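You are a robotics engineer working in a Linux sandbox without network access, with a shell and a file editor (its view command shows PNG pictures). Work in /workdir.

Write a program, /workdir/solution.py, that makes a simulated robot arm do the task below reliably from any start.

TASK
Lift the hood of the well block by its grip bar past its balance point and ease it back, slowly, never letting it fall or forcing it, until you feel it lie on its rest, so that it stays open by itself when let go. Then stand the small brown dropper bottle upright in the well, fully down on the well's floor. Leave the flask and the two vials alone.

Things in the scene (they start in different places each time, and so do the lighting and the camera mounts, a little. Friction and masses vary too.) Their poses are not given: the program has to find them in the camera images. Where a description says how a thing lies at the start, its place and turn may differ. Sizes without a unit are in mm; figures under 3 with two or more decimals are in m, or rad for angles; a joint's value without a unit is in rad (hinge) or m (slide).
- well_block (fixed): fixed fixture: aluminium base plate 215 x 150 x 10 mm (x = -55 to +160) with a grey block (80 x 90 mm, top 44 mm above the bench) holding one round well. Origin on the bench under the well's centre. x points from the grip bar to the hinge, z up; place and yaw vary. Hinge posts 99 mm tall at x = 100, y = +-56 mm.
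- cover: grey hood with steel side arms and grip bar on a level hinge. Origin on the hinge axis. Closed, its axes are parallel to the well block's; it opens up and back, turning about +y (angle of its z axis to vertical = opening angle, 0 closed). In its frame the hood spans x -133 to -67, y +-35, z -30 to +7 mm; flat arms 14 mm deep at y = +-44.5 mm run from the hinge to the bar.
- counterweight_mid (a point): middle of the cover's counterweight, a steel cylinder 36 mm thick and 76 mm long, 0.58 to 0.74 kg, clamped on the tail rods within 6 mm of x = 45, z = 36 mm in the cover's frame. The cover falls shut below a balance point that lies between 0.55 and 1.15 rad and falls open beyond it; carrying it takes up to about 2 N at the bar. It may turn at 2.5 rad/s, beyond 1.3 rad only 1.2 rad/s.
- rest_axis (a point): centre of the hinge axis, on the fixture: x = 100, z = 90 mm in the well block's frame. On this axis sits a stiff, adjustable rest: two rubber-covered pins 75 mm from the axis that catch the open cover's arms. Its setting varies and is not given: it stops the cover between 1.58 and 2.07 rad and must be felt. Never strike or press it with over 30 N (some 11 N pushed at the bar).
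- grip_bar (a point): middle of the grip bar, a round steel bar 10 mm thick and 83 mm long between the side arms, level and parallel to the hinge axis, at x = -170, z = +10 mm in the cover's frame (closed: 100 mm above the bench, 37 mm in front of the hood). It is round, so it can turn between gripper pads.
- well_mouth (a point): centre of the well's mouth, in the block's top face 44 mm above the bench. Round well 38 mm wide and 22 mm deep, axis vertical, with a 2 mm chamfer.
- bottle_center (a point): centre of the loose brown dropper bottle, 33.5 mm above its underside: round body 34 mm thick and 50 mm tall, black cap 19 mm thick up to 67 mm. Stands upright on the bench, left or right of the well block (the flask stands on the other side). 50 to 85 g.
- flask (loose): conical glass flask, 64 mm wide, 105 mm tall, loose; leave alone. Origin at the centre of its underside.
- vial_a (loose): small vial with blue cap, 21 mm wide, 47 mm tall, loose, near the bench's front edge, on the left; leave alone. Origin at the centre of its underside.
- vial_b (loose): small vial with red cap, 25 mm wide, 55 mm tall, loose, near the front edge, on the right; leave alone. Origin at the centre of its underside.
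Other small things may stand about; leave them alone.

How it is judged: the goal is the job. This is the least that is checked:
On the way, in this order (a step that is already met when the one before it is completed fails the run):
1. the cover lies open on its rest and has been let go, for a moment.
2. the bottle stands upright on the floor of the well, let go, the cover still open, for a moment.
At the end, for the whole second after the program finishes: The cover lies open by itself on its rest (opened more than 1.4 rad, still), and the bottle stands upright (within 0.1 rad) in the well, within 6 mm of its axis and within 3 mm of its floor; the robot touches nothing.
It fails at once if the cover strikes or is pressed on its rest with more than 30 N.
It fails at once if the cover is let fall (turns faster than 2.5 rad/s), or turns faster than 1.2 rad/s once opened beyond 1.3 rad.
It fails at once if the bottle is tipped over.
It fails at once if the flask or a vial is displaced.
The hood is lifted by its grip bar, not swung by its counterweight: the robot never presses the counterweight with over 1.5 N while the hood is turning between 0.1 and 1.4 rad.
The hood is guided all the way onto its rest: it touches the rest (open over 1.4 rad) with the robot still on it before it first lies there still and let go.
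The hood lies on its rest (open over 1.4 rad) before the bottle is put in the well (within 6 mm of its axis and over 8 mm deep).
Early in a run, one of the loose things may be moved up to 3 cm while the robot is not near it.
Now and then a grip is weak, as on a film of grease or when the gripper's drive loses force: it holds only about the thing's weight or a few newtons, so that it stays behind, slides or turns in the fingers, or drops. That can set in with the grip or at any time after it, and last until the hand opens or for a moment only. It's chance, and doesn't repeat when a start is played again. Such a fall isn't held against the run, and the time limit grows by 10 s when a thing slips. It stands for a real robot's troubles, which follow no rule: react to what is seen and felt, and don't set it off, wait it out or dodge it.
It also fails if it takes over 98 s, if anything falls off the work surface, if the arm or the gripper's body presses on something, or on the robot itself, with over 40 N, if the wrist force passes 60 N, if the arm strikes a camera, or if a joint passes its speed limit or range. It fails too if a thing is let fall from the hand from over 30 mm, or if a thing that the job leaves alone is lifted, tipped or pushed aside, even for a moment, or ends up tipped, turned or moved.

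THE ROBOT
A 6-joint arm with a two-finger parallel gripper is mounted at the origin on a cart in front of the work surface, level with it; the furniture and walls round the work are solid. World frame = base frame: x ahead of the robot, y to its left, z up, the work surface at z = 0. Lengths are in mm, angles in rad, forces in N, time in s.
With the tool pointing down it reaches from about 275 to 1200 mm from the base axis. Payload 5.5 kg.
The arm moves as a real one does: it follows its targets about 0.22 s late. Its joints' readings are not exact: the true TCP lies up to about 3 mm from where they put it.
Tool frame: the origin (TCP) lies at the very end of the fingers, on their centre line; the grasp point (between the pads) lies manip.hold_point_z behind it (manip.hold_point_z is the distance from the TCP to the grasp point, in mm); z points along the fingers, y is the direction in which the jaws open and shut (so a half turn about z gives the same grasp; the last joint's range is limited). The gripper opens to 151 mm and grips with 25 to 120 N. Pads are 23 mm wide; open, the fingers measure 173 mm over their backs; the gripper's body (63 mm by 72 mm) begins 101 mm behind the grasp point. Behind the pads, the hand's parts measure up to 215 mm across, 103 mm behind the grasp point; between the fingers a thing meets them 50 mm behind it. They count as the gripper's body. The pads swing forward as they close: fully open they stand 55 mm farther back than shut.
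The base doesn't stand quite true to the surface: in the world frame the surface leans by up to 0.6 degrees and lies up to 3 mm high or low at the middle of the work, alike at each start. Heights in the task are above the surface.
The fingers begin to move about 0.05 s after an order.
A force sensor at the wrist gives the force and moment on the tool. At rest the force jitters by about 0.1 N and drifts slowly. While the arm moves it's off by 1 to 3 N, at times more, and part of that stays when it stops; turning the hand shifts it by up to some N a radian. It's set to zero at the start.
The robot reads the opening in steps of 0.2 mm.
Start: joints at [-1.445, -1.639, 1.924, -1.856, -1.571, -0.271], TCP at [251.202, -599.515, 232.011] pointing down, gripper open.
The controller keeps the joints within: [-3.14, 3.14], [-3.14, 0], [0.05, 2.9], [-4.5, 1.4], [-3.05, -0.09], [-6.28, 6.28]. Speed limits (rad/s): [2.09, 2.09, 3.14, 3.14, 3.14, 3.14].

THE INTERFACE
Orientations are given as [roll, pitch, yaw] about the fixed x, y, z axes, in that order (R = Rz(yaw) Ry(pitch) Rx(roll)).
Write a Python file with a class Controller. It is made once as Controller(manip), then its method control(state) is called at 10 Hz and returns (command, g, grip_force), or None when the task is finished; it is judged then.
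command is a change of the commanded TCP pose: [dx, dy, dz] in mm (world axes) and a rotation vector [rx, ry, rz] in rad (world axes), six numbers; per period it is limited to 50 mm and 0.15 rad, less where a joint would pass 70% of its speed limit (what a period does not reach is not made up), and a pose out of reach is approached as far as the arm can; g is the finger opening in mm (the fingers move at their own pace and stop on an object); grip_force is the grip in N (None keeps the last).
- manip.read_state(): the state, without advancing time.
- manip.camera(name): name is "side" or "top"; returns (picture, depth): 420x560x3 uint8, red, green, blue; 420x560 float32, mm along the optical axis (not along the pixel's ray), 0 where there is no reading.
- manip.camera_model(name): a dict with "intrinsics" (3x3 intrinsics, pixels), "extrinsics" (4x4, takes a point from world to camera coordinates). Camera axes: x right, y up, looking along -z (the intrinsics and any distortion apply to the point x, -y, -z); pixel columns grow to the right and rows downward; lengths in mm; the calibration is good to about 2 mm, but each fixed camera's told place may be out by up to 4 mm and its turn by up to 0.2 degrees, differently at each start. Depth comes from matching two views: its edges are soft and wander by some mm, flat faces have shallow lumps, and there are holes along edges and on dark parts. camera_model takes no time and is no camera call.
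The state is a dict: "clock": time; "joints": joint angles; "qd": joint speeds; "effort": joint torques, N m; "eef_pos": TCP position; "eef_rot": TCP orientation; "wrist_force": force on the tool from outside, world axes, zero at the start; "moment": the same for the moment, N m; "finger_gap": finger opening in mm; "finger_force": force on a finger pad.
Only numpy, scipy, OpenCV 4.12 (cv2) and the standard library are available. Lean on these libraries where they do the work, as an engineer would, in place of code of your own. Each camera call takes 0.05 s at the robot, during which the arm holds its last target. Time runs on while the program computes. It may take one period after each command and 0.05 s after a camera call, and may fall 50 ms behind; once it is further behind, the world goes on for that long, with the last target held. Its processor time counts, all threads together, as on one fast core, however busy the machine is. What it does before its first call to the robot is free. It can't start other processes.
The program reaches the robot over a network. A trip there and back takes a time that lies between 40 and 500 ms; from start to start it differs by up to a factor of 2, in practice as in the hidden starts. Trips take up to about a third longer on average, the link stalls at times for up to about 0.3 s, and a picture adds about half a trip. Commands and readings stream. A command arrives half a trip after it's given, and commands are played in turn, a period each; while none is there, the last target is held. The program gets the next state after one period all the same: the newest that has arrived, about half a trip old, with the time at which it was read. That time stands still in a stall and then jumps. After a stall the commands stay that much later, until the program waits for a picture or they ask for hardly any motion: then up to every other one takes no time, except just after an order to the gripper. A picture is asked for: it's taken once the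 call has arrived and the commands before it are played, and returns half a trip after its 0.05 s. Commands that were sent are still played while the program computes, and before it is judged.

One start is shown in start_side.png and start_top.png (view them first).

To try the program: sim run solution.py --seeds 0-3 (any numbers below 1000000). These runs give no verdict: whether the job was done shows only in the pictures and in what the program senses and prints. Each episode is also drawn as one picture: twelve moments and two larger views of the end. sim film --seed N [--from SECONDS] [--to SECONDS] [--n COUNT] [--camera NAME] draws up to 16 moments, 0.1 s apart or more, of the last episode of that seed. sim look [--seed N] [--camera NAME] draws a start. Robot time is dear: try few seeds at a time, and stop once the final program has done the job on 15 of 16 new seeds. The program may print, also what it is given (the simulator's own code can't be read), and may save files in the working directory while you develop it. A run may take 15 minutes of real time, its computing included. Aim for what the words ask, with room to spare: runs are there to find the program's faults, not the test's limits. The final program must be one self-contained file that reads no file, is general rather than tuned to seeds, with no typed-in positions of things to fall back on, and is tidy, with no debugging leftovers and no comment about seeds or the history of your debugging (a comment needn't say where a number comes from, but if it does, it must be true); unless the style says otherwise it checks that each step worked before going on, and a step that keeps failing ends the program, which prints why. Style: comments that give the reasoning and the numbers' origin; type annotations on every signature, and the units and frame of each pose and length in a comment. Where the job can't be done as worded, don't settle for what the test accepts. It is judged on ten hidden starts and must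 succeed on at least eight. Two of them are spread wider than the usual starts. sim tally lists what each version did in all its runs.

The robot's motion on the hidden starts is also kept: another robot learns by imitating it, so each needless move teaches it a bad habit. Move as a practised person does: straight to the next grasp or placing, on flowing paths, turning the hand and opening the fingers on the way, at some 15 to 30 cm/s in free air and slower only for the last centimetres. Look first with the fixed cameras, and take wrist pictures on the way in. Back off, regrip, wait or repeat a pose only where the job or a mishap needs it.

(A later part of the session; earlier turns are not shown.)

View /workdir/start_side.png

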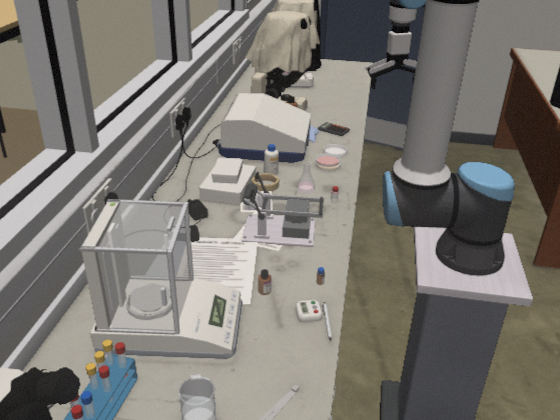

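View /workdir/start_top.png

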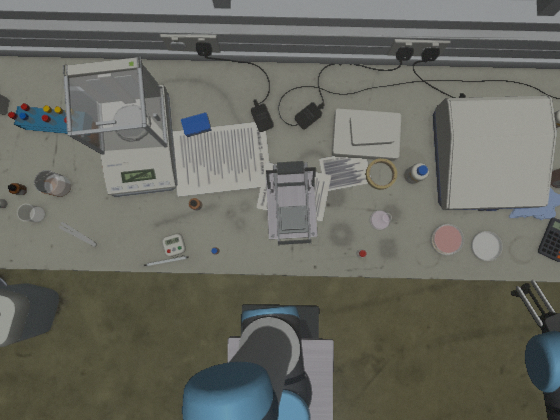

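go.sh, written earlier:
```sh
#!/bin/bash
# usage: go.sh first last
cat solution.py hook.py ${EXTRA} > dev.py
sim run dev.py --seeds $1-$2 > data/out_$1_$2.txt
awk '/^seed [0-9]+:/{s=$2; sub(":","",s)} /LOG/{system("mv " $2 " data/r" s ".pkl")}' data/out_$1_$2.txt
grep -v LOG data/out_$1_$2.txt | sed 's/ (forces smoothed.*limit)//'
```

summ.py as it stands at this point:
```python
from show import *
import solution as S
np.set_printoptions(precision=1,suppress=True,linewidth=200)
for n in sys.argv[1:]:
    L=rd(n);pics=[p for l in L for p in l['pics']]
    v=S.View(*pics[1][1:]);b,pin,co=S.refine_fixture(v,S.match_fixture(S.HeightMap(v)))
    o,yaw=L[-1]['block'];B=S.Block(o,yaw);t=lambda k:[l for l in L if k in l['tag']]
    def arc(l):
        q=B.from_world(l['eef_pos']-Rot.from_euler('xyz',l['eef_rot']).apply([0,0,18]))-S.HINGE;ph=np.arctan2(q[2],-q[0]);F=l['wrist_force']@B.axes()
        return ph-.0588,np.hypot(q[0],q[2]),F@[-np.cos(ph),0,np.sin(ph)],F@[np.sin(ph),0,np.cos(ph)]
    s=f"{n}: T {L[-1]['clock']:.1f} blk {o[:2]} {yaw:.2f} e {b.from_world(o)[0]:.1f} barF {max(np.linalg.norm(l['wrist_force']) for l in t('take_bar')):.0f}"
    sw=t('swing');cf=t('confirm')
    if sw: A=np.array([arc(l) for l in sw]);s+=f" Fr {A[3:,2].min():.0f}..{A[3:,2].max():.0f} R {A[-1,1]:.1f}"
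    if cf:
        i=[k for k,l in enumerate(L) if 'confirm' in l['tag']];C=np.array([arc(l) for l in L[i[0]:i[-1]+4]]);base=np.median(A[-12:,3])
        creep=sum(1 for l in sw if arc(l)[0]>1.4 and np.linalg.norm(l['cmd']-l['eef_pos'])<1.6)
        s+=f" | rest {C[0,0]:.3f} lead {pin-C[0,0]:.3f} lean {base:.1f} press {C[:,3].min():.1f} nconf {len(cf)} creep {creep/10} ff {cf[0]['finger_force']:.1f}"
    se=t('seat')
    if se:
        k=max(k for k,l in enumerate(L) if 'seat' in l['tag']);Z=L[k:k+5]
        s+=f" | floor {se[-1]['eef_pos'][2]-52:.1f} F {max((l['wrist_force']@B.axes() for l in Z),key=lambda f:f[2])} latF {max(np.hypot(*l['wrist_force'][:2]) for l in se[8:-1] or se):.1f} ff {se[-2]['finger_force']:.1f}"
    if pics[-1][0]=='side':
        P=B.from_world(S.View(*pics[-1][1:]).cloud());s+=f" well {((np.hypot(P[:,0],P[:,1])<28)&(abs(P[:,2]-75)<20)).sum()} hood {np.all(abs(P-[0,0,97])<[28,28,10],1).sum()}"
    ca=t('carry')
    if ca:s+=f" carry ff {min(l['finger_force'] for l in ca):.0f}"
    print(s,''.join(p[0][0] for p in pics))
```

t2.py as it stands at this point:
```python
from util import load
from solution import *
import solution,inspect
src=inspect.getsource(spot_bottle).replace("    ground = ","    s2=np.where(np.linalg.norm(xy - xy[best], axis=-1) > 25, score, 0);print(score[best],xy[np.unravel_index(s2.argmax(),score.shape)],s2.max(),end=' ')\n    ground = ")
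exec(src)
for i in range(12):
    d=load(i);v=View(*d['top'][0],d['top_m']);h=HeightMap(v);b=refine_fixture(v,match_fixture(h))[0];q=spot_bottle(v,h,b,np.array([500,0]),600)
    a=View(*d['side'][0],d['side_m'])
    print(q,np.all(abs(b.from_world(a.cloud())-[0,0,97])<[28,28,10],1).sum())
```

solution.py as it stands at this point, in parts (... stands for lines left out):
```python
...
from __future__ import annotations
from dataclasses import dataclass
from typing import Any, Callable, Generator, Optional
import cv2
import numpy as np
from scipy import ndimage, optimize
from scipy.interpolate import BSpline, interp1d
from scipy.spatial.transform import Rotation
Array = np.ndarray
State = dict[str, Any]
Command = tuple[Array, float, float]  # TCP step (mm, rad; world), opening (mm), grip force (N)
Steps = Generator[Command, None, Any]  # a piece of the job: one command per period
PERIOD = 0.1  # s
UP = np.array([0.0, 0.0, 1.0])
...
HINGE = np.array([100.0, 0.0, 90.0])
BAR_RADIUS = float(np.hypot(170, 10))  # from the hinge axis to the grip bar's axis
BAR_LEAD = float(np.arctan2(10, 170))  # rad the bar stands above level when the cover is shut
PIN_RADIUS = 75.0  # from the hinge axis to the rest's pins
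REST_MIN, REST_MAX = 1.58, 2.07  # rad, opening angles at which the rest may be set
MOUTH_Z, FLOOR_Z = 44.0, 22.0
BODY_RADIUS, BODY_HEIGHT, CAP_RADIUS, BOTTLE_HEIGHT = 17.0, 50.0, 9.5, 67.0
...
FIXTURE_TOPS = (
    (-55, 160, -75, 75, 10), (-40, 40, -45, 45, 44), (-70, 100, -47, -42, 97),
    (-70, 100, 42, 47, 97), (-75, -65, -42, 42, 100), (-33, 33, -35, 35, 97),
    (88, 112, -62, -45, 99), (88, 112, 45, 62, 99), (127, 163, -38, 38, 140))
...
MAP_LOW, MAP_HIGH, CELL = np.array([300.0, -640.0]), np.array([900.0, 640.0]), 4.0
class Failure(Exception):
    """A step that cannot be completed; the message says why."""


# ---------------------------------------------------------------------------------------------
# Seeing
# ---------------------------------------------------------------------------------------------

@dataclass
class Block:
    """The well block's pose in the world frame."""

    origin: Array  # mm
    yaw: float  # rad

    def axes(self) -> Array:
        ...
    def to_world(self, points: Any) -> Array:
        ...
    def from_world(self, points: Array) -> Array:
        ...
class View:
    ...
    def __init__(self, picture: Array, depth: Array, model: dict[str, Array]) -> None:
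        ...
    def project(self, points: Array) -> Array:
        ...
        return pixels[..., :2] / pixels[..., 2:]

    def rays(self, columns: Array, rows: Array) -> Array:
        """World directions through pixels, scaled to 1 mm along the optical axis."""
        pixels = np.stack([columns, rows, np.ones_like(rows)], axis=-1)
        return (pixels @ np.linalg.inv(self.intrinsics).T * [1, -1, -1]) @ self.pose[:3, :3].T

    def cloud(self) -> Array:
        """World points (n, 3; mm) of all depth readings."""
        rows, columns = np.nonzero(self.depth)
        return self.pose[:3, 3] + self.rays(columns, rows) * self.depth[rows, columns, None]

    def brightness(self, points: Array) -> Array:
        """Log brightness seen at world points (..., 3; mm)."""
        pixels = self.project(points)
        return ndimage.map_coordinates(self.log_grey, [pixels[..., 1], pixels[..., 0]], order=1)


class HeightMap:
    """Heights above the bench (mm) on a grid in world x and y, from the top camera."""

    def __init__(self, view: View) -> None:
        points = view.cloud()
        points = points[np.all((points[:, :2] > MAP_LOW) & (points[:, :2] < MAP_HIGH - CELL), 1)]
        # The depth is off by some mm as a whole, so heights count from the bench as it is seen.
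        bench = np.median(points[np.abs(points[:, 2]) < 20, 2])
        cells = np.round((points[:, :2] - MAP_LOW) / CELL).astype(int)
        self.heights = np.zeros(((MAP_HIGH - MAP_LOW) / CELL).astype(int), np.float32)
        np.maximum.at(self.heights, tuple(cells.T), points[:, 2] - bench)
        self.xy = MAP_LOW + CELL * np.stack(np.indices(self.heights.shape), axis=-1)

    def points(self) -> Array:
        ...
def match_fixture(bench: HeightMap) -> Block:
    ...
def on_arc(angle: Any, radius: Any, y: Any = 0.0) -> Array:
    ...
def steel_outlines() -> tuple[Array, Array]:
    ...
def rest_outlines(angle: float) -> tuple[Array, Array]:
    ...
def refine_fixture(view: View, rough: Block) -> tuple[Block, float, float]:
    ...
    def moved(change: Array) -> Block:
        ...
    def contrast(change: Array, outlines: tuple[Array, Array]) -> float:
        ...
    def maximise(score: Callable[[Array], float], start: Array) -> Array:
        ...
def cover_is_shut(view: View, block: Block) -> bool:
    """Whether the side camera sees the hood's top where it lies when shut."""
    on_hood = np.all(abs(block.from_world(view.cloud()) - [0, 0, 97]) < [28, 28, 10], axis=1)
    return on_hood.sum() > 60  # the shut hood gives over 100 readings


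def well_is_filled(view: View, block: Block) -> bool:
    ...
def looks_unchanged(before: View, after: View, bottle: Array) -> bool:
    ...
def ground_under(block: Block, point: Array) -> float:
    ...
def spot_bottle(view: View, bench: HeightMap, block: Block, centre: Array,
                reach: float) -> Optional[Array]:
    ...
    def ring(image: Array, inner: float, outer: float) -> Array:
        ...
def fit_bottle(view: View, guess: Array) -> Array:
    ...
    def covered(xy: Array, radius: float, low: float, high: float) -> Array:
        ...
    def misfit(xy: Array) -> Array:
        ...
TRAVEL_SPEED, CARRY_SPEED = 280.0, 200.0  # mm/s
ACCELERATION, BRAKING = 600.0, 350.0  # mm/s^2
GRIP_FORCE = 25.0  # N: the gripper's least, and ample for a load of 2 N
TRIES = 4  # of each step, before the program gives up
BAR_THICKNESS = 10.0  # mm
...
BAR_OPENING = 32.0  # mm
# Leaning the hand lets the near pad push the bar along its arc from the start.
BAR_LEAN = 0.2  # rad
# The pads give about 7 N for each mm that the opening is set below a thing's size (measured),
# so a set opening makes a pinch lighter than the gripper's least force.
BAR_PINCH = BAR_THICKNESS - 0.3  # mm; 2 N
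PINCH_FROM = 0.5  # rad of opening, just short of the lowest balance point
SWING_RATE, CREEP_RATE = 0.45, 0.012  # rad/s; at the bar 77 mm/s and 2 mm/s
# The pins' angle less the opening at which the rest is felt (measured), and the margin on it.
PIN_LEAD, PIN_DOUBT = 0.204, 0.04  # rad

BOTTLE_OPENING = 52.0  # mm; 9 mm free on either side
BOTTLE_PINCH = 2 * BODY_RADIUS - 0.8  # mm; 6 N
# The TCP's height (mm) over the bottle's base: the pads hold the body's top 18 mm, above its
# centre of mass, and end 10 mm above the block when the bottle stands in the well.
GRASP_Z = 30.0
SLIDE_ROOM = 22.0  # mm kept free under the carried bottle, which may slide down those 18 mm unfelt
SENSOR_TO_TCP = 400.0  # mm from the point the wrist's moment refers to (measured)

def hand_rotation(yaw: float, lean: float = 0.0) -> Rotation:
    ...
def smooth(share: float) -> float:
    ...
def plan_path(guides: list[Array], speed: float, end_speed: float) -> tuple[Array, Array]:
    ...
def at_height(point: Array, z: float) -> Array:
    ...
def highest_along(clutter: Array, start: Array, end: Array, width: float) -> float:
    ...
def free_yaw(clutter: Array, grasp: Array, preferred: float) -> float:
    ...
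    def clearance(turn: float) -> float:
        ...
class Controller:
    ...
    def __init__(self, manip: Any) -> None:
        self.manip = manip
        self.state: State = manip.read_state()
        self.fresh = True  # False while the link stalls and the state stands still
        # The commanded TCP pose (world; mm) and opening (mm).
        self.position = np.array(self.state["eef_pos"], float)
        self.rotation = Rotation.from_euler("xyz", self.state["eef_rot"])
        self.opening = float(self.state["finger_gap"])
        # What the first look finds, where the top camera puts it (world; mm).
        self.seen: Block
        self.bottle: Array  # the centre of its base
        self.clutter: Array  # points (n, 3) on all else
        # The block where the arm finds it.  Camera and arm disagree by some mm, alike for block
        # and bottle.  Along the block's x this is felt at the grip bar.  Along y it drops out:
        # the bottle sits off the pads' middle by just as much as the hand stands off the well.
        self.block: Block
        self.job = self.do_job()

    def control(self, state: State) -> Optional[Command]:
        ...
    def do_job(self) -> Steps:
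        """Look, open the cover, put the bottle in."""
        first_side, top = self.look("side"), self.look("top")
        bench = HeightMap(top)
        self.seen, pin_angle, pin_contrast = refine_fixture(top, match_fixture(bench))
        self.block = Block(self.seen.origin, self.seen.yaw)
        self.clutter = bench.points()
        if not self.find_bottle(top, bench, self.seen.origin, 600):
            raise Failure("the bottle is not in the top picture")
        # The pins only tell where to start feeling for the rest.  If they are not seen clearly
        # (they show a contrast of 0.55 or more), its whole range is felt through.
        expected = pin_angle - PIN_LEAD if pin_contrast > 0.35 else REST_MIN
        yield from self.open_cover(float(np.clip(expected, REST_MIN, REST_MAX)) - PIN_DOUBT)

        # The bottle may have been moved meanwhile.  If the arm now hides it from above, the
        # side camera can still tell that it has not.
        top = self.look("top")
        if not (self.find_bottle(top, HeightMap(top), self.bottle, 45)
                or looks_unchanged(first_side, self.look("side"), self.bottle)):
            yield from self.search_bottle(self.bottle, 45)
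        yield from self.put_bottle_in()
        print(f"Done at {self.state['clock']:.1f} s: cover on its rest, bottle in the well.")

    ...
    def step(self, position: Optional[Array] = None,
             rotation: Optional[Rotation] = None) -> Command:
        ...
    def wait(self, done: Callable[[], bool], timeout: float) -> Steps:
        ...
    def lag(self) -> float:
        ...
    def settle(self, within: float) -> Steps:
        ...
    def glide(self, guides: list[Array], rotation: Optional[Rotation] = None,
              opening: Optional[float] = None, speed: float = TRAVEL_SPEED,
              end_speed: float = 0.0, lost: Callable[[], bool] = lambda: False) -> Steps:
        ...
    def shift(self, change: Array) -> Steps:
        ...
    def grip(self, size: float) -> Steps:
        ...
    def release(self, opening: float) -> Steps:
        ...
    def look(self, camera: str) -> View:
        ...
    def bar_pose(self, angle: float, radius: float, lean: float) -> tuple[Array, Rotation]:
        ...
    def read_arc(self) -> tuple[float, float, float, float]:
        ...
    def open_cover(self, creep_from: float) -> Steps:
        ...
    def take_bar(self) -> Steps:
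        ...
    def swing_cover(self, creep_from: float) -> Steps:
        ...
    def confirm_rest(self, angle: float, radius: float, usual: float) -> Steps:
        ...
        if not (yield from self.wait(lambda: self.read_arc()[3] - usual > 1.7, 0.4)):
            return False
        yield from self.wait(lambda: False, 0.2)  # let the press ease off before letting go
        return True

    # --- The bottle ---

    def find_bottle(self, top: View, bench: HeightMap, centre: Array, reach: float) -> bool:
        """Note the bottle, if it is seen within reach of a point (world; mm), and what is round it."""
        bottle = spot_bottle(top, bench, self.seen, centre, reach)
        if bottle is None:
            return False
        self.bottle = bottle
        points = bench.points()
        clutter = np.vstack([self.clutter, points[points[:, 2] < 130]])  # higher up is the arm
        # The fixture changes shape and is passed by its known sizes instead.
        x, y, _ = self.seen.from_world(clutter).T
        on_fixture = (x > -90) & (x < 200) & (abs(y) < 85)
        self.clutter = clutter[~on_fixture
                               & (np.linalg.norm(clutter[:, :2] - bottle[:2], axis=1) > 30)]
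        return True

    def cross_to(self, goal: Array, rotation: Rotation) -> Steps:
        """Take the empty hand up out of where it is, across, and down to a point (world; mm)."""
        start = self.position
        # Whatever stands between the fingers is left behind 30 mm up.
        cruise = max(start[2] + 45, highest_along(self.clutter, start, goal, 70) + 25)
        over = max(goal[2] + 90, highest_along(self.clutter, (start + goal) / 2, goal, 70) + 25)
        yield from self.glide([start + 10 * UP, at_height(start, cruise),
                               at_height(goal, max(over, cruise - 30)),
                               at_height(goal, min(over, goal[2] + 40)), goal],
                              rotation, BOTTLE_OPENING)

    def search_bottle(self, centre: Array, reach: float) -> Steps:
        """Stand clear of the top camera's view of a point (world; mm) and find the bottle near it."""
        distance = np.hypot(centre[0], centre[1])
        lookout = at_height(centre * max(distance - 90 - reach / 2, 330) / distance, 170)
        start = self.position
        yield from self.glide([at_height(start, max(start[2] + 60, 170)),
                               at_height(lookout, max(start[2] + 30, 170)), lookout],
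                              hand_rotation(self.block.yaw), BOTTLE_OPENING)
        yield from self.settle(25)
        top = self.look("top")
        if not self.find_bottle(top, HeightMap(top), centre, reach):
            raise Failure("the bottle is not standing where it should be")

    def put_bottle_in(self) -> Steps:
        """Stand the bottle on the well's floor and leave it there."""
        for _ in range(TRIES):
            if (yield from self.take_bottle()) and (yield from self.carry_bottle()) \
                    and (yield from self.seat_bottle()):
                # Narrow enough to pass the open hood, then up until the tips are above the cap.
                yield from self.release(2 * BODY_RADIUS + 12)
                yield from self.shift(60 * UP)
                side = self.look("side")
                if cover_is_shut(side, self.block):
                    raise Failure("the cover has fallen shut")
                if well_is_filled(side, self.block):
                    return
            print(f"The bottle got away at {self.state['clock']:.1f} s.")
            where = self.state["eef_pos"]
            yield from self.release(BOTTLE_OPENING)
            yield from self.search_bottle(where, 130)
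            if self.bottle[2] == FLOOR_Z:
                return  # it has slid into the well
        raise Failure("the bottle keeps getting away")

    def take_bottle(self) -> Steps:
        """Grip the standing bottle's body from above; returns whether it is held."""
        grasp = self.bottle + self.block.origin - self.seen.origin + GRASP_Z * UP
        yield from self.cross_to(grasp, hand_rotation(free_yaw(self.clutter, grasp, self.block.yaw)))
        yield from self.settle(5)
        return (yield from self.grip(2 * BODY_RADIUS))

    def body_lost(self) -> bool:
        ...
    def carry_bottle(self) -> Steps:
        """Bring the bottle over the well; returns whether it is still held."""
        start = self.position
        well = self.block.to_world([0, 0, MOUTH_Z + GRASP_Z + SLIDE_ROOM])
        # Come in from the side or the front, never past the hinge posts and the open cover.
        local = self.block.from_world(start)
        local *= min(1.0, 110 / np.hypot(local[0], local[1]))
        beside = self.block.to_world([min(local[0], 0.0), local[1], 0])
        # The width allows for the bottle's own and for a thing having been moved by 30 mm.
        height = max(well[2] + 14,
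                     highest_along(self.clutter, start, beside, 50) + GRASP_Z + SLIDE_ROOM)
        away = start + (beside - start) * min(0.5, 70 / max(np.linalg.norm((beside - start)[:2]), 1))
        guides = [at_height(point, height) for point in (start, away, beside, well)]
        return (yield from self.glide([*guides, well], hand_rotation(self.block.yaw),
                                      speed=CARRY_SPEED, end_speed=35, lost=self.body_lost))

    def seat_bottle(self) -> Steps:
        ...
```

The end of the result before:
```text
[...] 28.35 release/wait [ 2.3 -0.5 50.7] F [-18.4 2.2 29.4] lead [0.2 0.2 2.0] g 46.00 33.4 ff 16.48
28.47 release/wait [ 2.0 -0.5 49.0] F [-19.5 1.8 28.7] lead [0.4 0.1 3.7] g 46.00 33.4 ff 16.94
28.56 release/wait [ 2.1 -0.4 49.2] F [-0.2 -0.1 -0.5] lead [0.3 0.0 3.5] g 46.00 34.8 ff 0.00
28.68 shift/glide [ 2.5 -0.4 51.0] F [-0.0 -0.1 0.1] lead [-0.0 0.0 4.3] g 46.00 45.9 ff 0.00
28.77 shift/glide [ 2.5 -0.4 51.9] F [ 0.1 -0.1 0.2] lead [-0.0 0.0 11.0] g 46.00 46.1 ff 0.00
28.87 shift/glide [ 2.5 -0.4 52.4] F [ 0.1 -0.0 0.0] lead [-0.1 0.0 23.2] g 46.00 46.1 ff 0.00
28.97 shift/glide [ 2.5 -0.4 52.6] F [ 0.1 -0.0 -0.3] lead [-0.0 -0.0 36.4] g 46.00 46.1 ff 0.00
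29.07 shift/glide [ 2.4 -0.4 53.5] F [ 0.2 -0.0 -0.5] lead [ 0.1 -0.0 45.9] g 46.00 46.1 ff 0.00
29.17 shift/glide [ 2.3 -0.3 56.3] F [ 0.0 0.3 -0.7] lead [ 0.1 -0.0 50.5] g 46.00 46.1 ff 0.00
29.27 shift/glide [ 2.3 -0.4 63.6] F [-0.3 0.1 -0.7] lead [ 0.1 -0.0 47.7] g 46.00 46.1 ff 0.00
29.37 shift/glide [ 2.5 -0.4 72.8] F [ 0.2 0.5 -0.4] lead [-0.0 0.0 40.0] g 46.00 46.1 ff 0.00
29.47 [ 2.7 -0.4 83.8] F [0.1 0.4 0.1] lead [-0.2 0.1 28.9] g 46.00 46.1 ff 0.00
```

```bash
cd /workdir; python3 - <<'E'
s=open('solution.py').read()
def rep(a,b):
    global s
    assert s.count(a)==1,(s.count(a),a)
    s=s.replace(a,b)
def between(a,b,new):
    global s
    i=s.index(a);j=s.index(b,i) if b else len(s);s=s[:i]+new+s[j:]
between('    def cloud(self)','    def brightness','''    def cloud(self) -> Array:
        """World points (n, 3; mm) of the depth readings over the searched part of the bench."""
        rows, columns = np.nonzero(self.depth)
        eye = self.pose[:3, 3]
        points = eye + self.rays(columns, rows) * self.depth[rows, columns, None]
        # The depth as a whole is up to 1 % out: scale it so that the bench comes to z = 0.
        bench = np.median(points[on_map(points) & (abs(points[:, 2]) < 25), 2])
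        points = eye + (points - eye) * eye[2] / (eye[2] - bench)
        return points[on_map(points)]

''')
between('        points = points[np.all((points[:, :2] > MAP_LOW)','        cells =','')
rep('points[:, 2] - bench)','points[:, 2])')
rep('@dataclass\nclass Block','''def on_map(points: Array) -> Array:
    """Which world points (n, 3; mm) lie over the searched part of the bench."""
    return np.all((points[:, :2] > MAP_LOW) & (points[:, :2] < MAP_HIGH - CELL), axis=1)


@dataclass
class Block''')
rep("< [28, 28, 10]","< [28, 28, 12]")
rep("BOTTLE_PINCH = 2 * BODY_RADIUS - 0.8  # mm; 6 N","BOTTLE_PINCH = 2 * BODY_RADIUS - 0.45  # mm; 5 N")
rep("0.45, 0.012  # rad/s; at the bar 77 mm/s and 2 mm/s","0.45, 0.014  # rad/s; at the bar 77 mm/s and 2.4 mm/s")
rep("0.204, 0.04","0.201, 0.032")
between('        self.clutter = bench.points()','        # The pins only','''        if not self.find_bottle(top, bench, self.seen.origin, 600):
            raise Failure("the bottle is not in the top picture")
        # The fixture is no part of the clutter: it changes shape, and is passed by its known sizes.
        points = bench.points()
        x, y, _ = self.seen.from_world(points).T
        self.clutter = points[((x < -90) | (x > 200) | (abs(y) > 85))
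                              & (np.linalg.norm(points[:, :2] - self.bottle[:2], axis=1) > 30)]
''')
between('        # The bottle may have been moved','        yield from self.put_bottle_in()','''        side = self.look("side")
        if cover_is_shut(side, self.block):
            raise Failure("the cover has not stayed open")
        # The bottle may have been moved meanwhile, and the arm may now hide it from above.
        if not looks_unchanged(first_side, side, self.bottle):
            top = self.look("top")
            if not self.find_bottle(top, HeightMap(top), self.bottle, 45):
                yield from self.search_bottle(self.bottle, 45)
''')
between('    def find_bottle','    def take_bottle','''    def find_bottle(self, top: View, bench: HeightMap, centre: Array, reach: float) -> bool:
        """Note where the bottle stands, if it is seen within reach of a point (world; mm)."""
        bottle = spot_bottle(top, bench, self.seen, centre, reach)
        if bottle is not None:
            self.bottle = bottle
        return bottle is not None

    def cross_to(self, goal: Array, rotation: Rotation, rise: float, drop: float) -> Steps:
        """Take the empty hand over the clutter to a point (world; mm).

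        It leaves upwards by rise and comes in downwards by drop (mm), to clear what stands
        between the fingers.
        """
        start = self.position
        over = max(goal[2] + 2 * drop, highest_along(self.clutter, (start + goal) / 2, goal, 70) + 30)
        cruise = max(start[2] + 2 * rise, highest_along(self.clutter, start, goal, 70) + 30,
                     min(over, start[2] + 100))
        guides = [at_height(start, cruise), at_height(goal, max(over, cruise - 60))]
        yield from self.glide([start + rise / 2 * UP] * (rise > 0) + guides
                              + [goal + drop / 2 * UP] * (drop > 0) + [goal], rotation, BOTTLE_OPENING)

    def search_bottle(self, centre: Array, reach: float) -> Steps:
        """Stand clear of the top camera's view of a point (world; mm) and find the bottle near it."""
        distance = np.hypot(centre[0], centre[1])
        lookout = at_height(centre * max(distance - 70 - reach / 2, 330) / distance, 170)
        yield from self.cross_to(lookout, hand_rotation(self.block.yaw), rise=30, drop=0)
        yield from self.settle(25)
        top = self.look("top")
        if not self.find_bottle(top, HeightMap(top), centre, reach):
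            raise Failure("the bottle is not standing where it should be")

    def put_bottle_in(self) -> Steps:
        """Stand the bottle on the well's floor and leave it there."""
        for _ in range(TRIES):
            if (yield from self.take_bottle()) and (yield from self.carry_bottle()):
                yield from self.seat_bottle()
                # Narrow enough to pass the open hood, then up until the tips are above the cap.
                yield from self.release(2 * BODY_RADIUS + 12)
                yield from self.shift(65 * UP)
                yield from self.settle(15)
                if well_is_filled(self.look("side"), self.block):
                    return
            print(f"The bottle got away at {self.state['clock']:.1f} s.")
            yield from self.release(BOTTLE_OPENING)
            yield from self.search_bottle(self.lost_at, 130)
            if self.bottle[2] == FLOOR_Z:
                return  # it has slid into the well
        raise Failure("the bottle keeps getting away")

''')
rep('''        yield from self.cross_to(grasp, hand_rotation(free_yaw(self.clutter, grasp, self.block.yaw)))
        yield from self.settle(5)
''','''        rotation = hand_rotation(free_yaw(self.clutter, grasp, self.block.yaw))
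        rise = 30 if self.position[2] > 200 else 0  # off the grip bar; the lookout is in free air
        yield from self.cross_to(grasp, rotation, rise, drop=50)
        yield from self.settle(5)
        self.lost_at = grasp
''')
between('        return (yield from self.glide([*guides, well]',None,'''        if (yield from self.glide([*guides, well], hand_rotation(self.block.yaw),
                                  speed=CARRY_SPEED, end_speed=35, lost=self.body_lost)):
            return True
        self.lost_at = self.state["eef_pos"]
        yield from self.wait(lambda: self.state["finger_gap"] < 2 * CAP_RADIUS - 5, 0.5)
        if self.state["finger_gap"] > 2 * CAP_RADIUS - 5:
            # The fingers have caught its cap, a poor hold: stand it back where it came from.
            self.lost_at = start
            hanging = start[2] - GRASP_Z + BOTTLE_HEIGHT  # the highest the TCP can touch down at
            across = at_height(start, max(self.position[2], hanging + 10))
            yield from self.glide([at_height(self.position, across[2]), across,
                                   at_height(start, hanging + 8)], speed=CARRY_SPEED)
            yield from self.settle(5)
            self.opening = 2 * CAP_RADIUS - 0.45
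            yield from self.lower(hanging - (BOTTLE_HEIGHT - BODY_HEIGHT) - 3, lambda z: 10.0)
        return False

    def lower(self, lowest: float, speed: Callable[[float], float]) -> Steps:
        """Go down at speed(height) (mm/s) until the bottle stands on something, and stop there.

        Returns the force (N) and moment (N mm) that the touch added, in world axes, or None if
        the bottle left the fingers or the TCP came to the lowest height (mm) without a touch.
        """
        loads = []
        while True:
            loads.append(np.r_[self.state["wrist_force"], 1000 * self.state["moment"]])
            added = loads[-1] - np.median(loads[-12:], axis=0)
            height = self.state["eef_pos"][2]
            if added[2] > 3.0 or height < lowest or self.state["finger_force"] < 0.1:
                yield self.step(at_height(self.position, height))
                return (added[:3], added[3:]) if added[2] > 3.0 else None
            yield self.step(self.position - speed(self.position[2]) * PERIOD * self.fresh * UP)

    def seat_bottle(self) -> Steps:
        """Lower the bottle into the well until the floor is felt or it has slid down by itself.

        In a light pinch the bottle slides rather than being pressed hard on what it meets.
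        """
        seated = FLOOR_Z + GRASP_Z  # the TCP's height (mm) if the bottle has not slid
        at_mouth = MOUTH_Z + GRASP_Z

        def speed(z: float) -> float:
            return 35.0 if z > at_mouth + 10 else 14.0 if z > seated + 4 else 6.0

        self.lost_at = self.position
        self.opening = BOTTLE_PINCH
        for _ in range(TRIES):
            touch = yield from self.lower(seated - 4, speed)
            if touch is None or self.position[2] < seated + 15:  # the rim stops it 20 mm short
                return
            # The rim bears on the side the bottle is off to.  Where on its base follows from
            # the moment: r x force = moment, with the height of r known.
            force, moment = touch
            bearing = (np.cross(UP, moment) - (SENSOR_TO_TCP + GRASP_Z) * force) * [1, 1, 0]
            print(f"The bottle met the well's rim at {self.state['clock']:.1f} s.")
            yield self.step(self.position + 2 * UP)
            yield from self.wait(lambda: False, 0.3)
            yield self.step(self.position - 2.5 * bearing / np.linalg.norm(bearing))
            yield from self.wait(lambda: self.lag() < 1.5, 1.0)
        raise Failure("the bottle does not go into the well")
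''')
rep("        self.clutter: Array  # points (n, 3) on all else\n","        self.clutter: Array  # points (n, 3) on all else\n        self.lost_at: Array  # where to look for the bottle, should it get away\n")
open('solution.py','w').write(s)
E
python3 t2.py | awk '{print $NF}' | tr '\n' ' '
python3 - <<'E'
s=open('/workdir/summ.py').read()
s=s.replace("    ca=t('carry')","""        Q=P[(np.hypot(P[:,0],P[:,1])<22)&(P[:,2]>50)&(P[:,2]<112)];s+=f" top {np.percentile(Q[:,2],[50,90,100]) if len(Q) else 0}"
    cr=t('cross_to')
    if cr:
        p0=cr[0]['eef_pos'];Z=np.array([l['eef_pos']-p0 for l in cr[:12]]);k=Z[:,2].argmax()+1;s+=f" side@23 {np.interp(23,Z[:k,2],np.hypot(Z[:k,0],Z[:k,1])):.1f}"
    ca=t('carry')
    if ca:s+=f" h {max(l['eef_pos'][2] for l in ca):.0f} dyaw {(ca[0]['eef_rot'][2]-yaw+np.pi/2):.1f} bot {B.from_world(ca[0]['eef_pos'])[:2]}\"""").replace("for l in ca):.0f}\"\n    print","for l in ca[1:]):.0f}\"\n    print")
open('/workdir/summ.py','w').write(s)
E
./go.sh 4 11 | grep -v drawn; python3 summ.py 4 5 6 7 8 9 10 11
```

```text
157 204 142 197 219 168 166 207 195 183 146 191 seed 4: ran (27.44 s, 0.33 s of it while the program computed)
  peaks: {'wrist_N': 15.67, 'joint_speed': 0.4}
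  printed:
    Done at 25.9 s: cover on its rest, bottle in the well.
seed 5: ran (27.04 s, 0.32 s of it while the program computed)
  peaks: {'wrist_N': 16.1, 'joint_speed': 0.4}
  printed:
    Done at 25.6 s: cover on its rest, bottle in the well.
seed 6: ran (26.57 s, 0.36 s of it while the program computed)
  peaks: {'wrist_N': 12.98, 'joint_speed': 0.35}
  printed:
    Done at 25.0 s: cover on its rest, bottle in the well.
seed 7: ran (26.55 s, 0.33 s of it while the program computed)
  peaks: {'wrist_N': 12.41, 'joint_speed': 0.41}
  printed:
    Done at 25.0 s: cover on its rest, bottle in the well.
seed 8: ran (29.12 s, 0.38 s of it while the program computed)
  peaks: {'wrist_N': 16.52, 'joint_speed': 0.4}
  printed:
    Done at 27.5 s: cover on its rest, bottle in the well.
seed 9: ran (27.77 s, 0.55 s of it while the program computed)
  peaks: {'wrist_N': 11.15, 'joint_speed': 0.38}
  printed:
    Done at 26.3 s: cover on its rest, bottle in the well.
seed 10: ran (29.78 s, 0.33 s of it while the program computed)
  peaks: {'wrist_N': 16.88, 'joint_speed': 0.35}
  printed:
    The bottle met the well's rim at 24.0 s.
    Done at 28.2 s: cover on its rest, bottle in the well.
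seed 11: ran (29.67 s, 0.36 s of it while the program computed)
  peaks: {'wrist_N': 9.54, 'joint_speed': 0.48}
  printed:
    The bottle met the well's rim at 23.1 s.
    Done at 28.1 s: cover on its rest, bottle in the well.
8 run
4: T 25.9 blk [567.7 119.3] -0.25 e 3.9 barF 7 Fr -4..7 R 172.5 | rest 2.019 lead 0.188 lean 1.5 press -1.8 nconf 3 creep 3.5 ff 2.6 | floor 0.5 F [-5.7 -0.2  9.5] latF 0.7 ff 4.8 well 125 hood 0 top [64.6 76.8 86.3] side@23 0.1 h 110 dyaw 0.0 bot [-64.4 112.2] carry ff 24 ststs
5: T 25.6 blk [518.5  19.3] -0.29 e 0.6 barF 5 Fr -5..8 R 172.4 | rest 1.830 lead 0.194 lean 1.6 press -2.4 nconf 3 creep 3.1 ff 2.7 | floor 1.7 F [-3.4 -0.2  7.2] latF 0.6 ff 4.4 well 91 hood 4 top [ 64.6  79.7 105.1] side@23 0.1 h 110 dyaw 0.0 bot [-20.  279.9] carry ff 25 ststs
6: T 25.0 blk [507.   -8.9] -0.07 e 1.7 barF 6 Fr -4..6 R 172.5 | rest 1.661 lead 0.205 lean 1.1 press -2.2 nconf 3 creep 2.2 ff 3.2 | floor 0.2 F [-6.   0.6 10. ] latF 0.3 ff 5.2 well 122 hood 0 top [67.7 79.5 84.3] side@23 0.1 h 110 dyaw -0.0 bot [  14.6 -320.9] carry ff 24 ststs
7: T 25.0 blk [554.1 138.5] -0.16 e 2.4 barF 8 Fr -3..8 R 172.4 | rest 1.679 lead 0.198 lean 1.1 press -2.4 nconf 3 creep 3.1 ff 3.3 | floor 1.0 F [-1.7 -0.9  7.7] latF 0.4 ff 4.5 well 123 hood 0 top [70.5 80.1 86.4] side@23 0.1 h 110 dyaw 0.0 bot [-46.5 160.2] carry ff 24 ststs
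8: T 27.5 blk [566.8 136.5] -0.15 e 0.9 barF 3 Fr -4..8 R 172.5 | rest 1.841 lead 0.202 lean 1.1 press -2.5 nconf 3 creep 2.4 ff 2.9 | floor -0.9 F [-1.   0.2  8.5] latF 0.7 ff 4.9 well 94 hood 0 top [62.8 73.4 81. ] side@23 0.1 h 110 dyaw 0.0 bot [  -2.9 -419. ] carry ff 25 ststs
9: T 26.3 blk [552.8  43.6] -0.24 e -2.7 barF 5 Fr -4..5 R 172.5 | rest 1.748 lead 0.206 lean 1.3 press -2.5 nconf 3 creep 2.3 ff 2.9 | floor -0.2 F [0.1 0.  8.2] latF 0.7 ff 5.0 well 87 hood 2 top [ 62.8  75.3 105.3] side@23 0.1 h 110 dyaw -0.0 bot [  84.5 -263.7] carry ff 25 ststts
10: T 28.2 blk [496.9 -35.6] -0.21 e 1.0 barF 4 Fr -4..11 R 172.5 | rest 1.978 lead 0.202 lean 1.6 press -1.8 nconf 3 creep 2.3 ff 2.6 | floor 1.8 F [-7.2 -1.9 12.6] latF 3.8 ff 7.0 well 106 hood 0 top [64.3 76.5 82.3] side@23 0.1 h 110 dyaw 0.0 bot [-126.6  426.4] carry ff 24 ststs
11: T 28.1 blk [492.6 104.9] -0.28 e 5.8 barF 5 Fr -3..7 R 172.4 | rest 1.698 lead 0.205 lean 1.1 press -2.1 nconf 3 creep 2.3 ff 2.9 | floor -2.0 F [-0.  -2.7  9.1] latF 3.4 ff 5.9 well 130 hood 2 top [66.9 80.9 88.8] side@23 0.1 h 110 dyaw 0.6 bot [ 204.1 -424.5] carry ff 25 ststs
```

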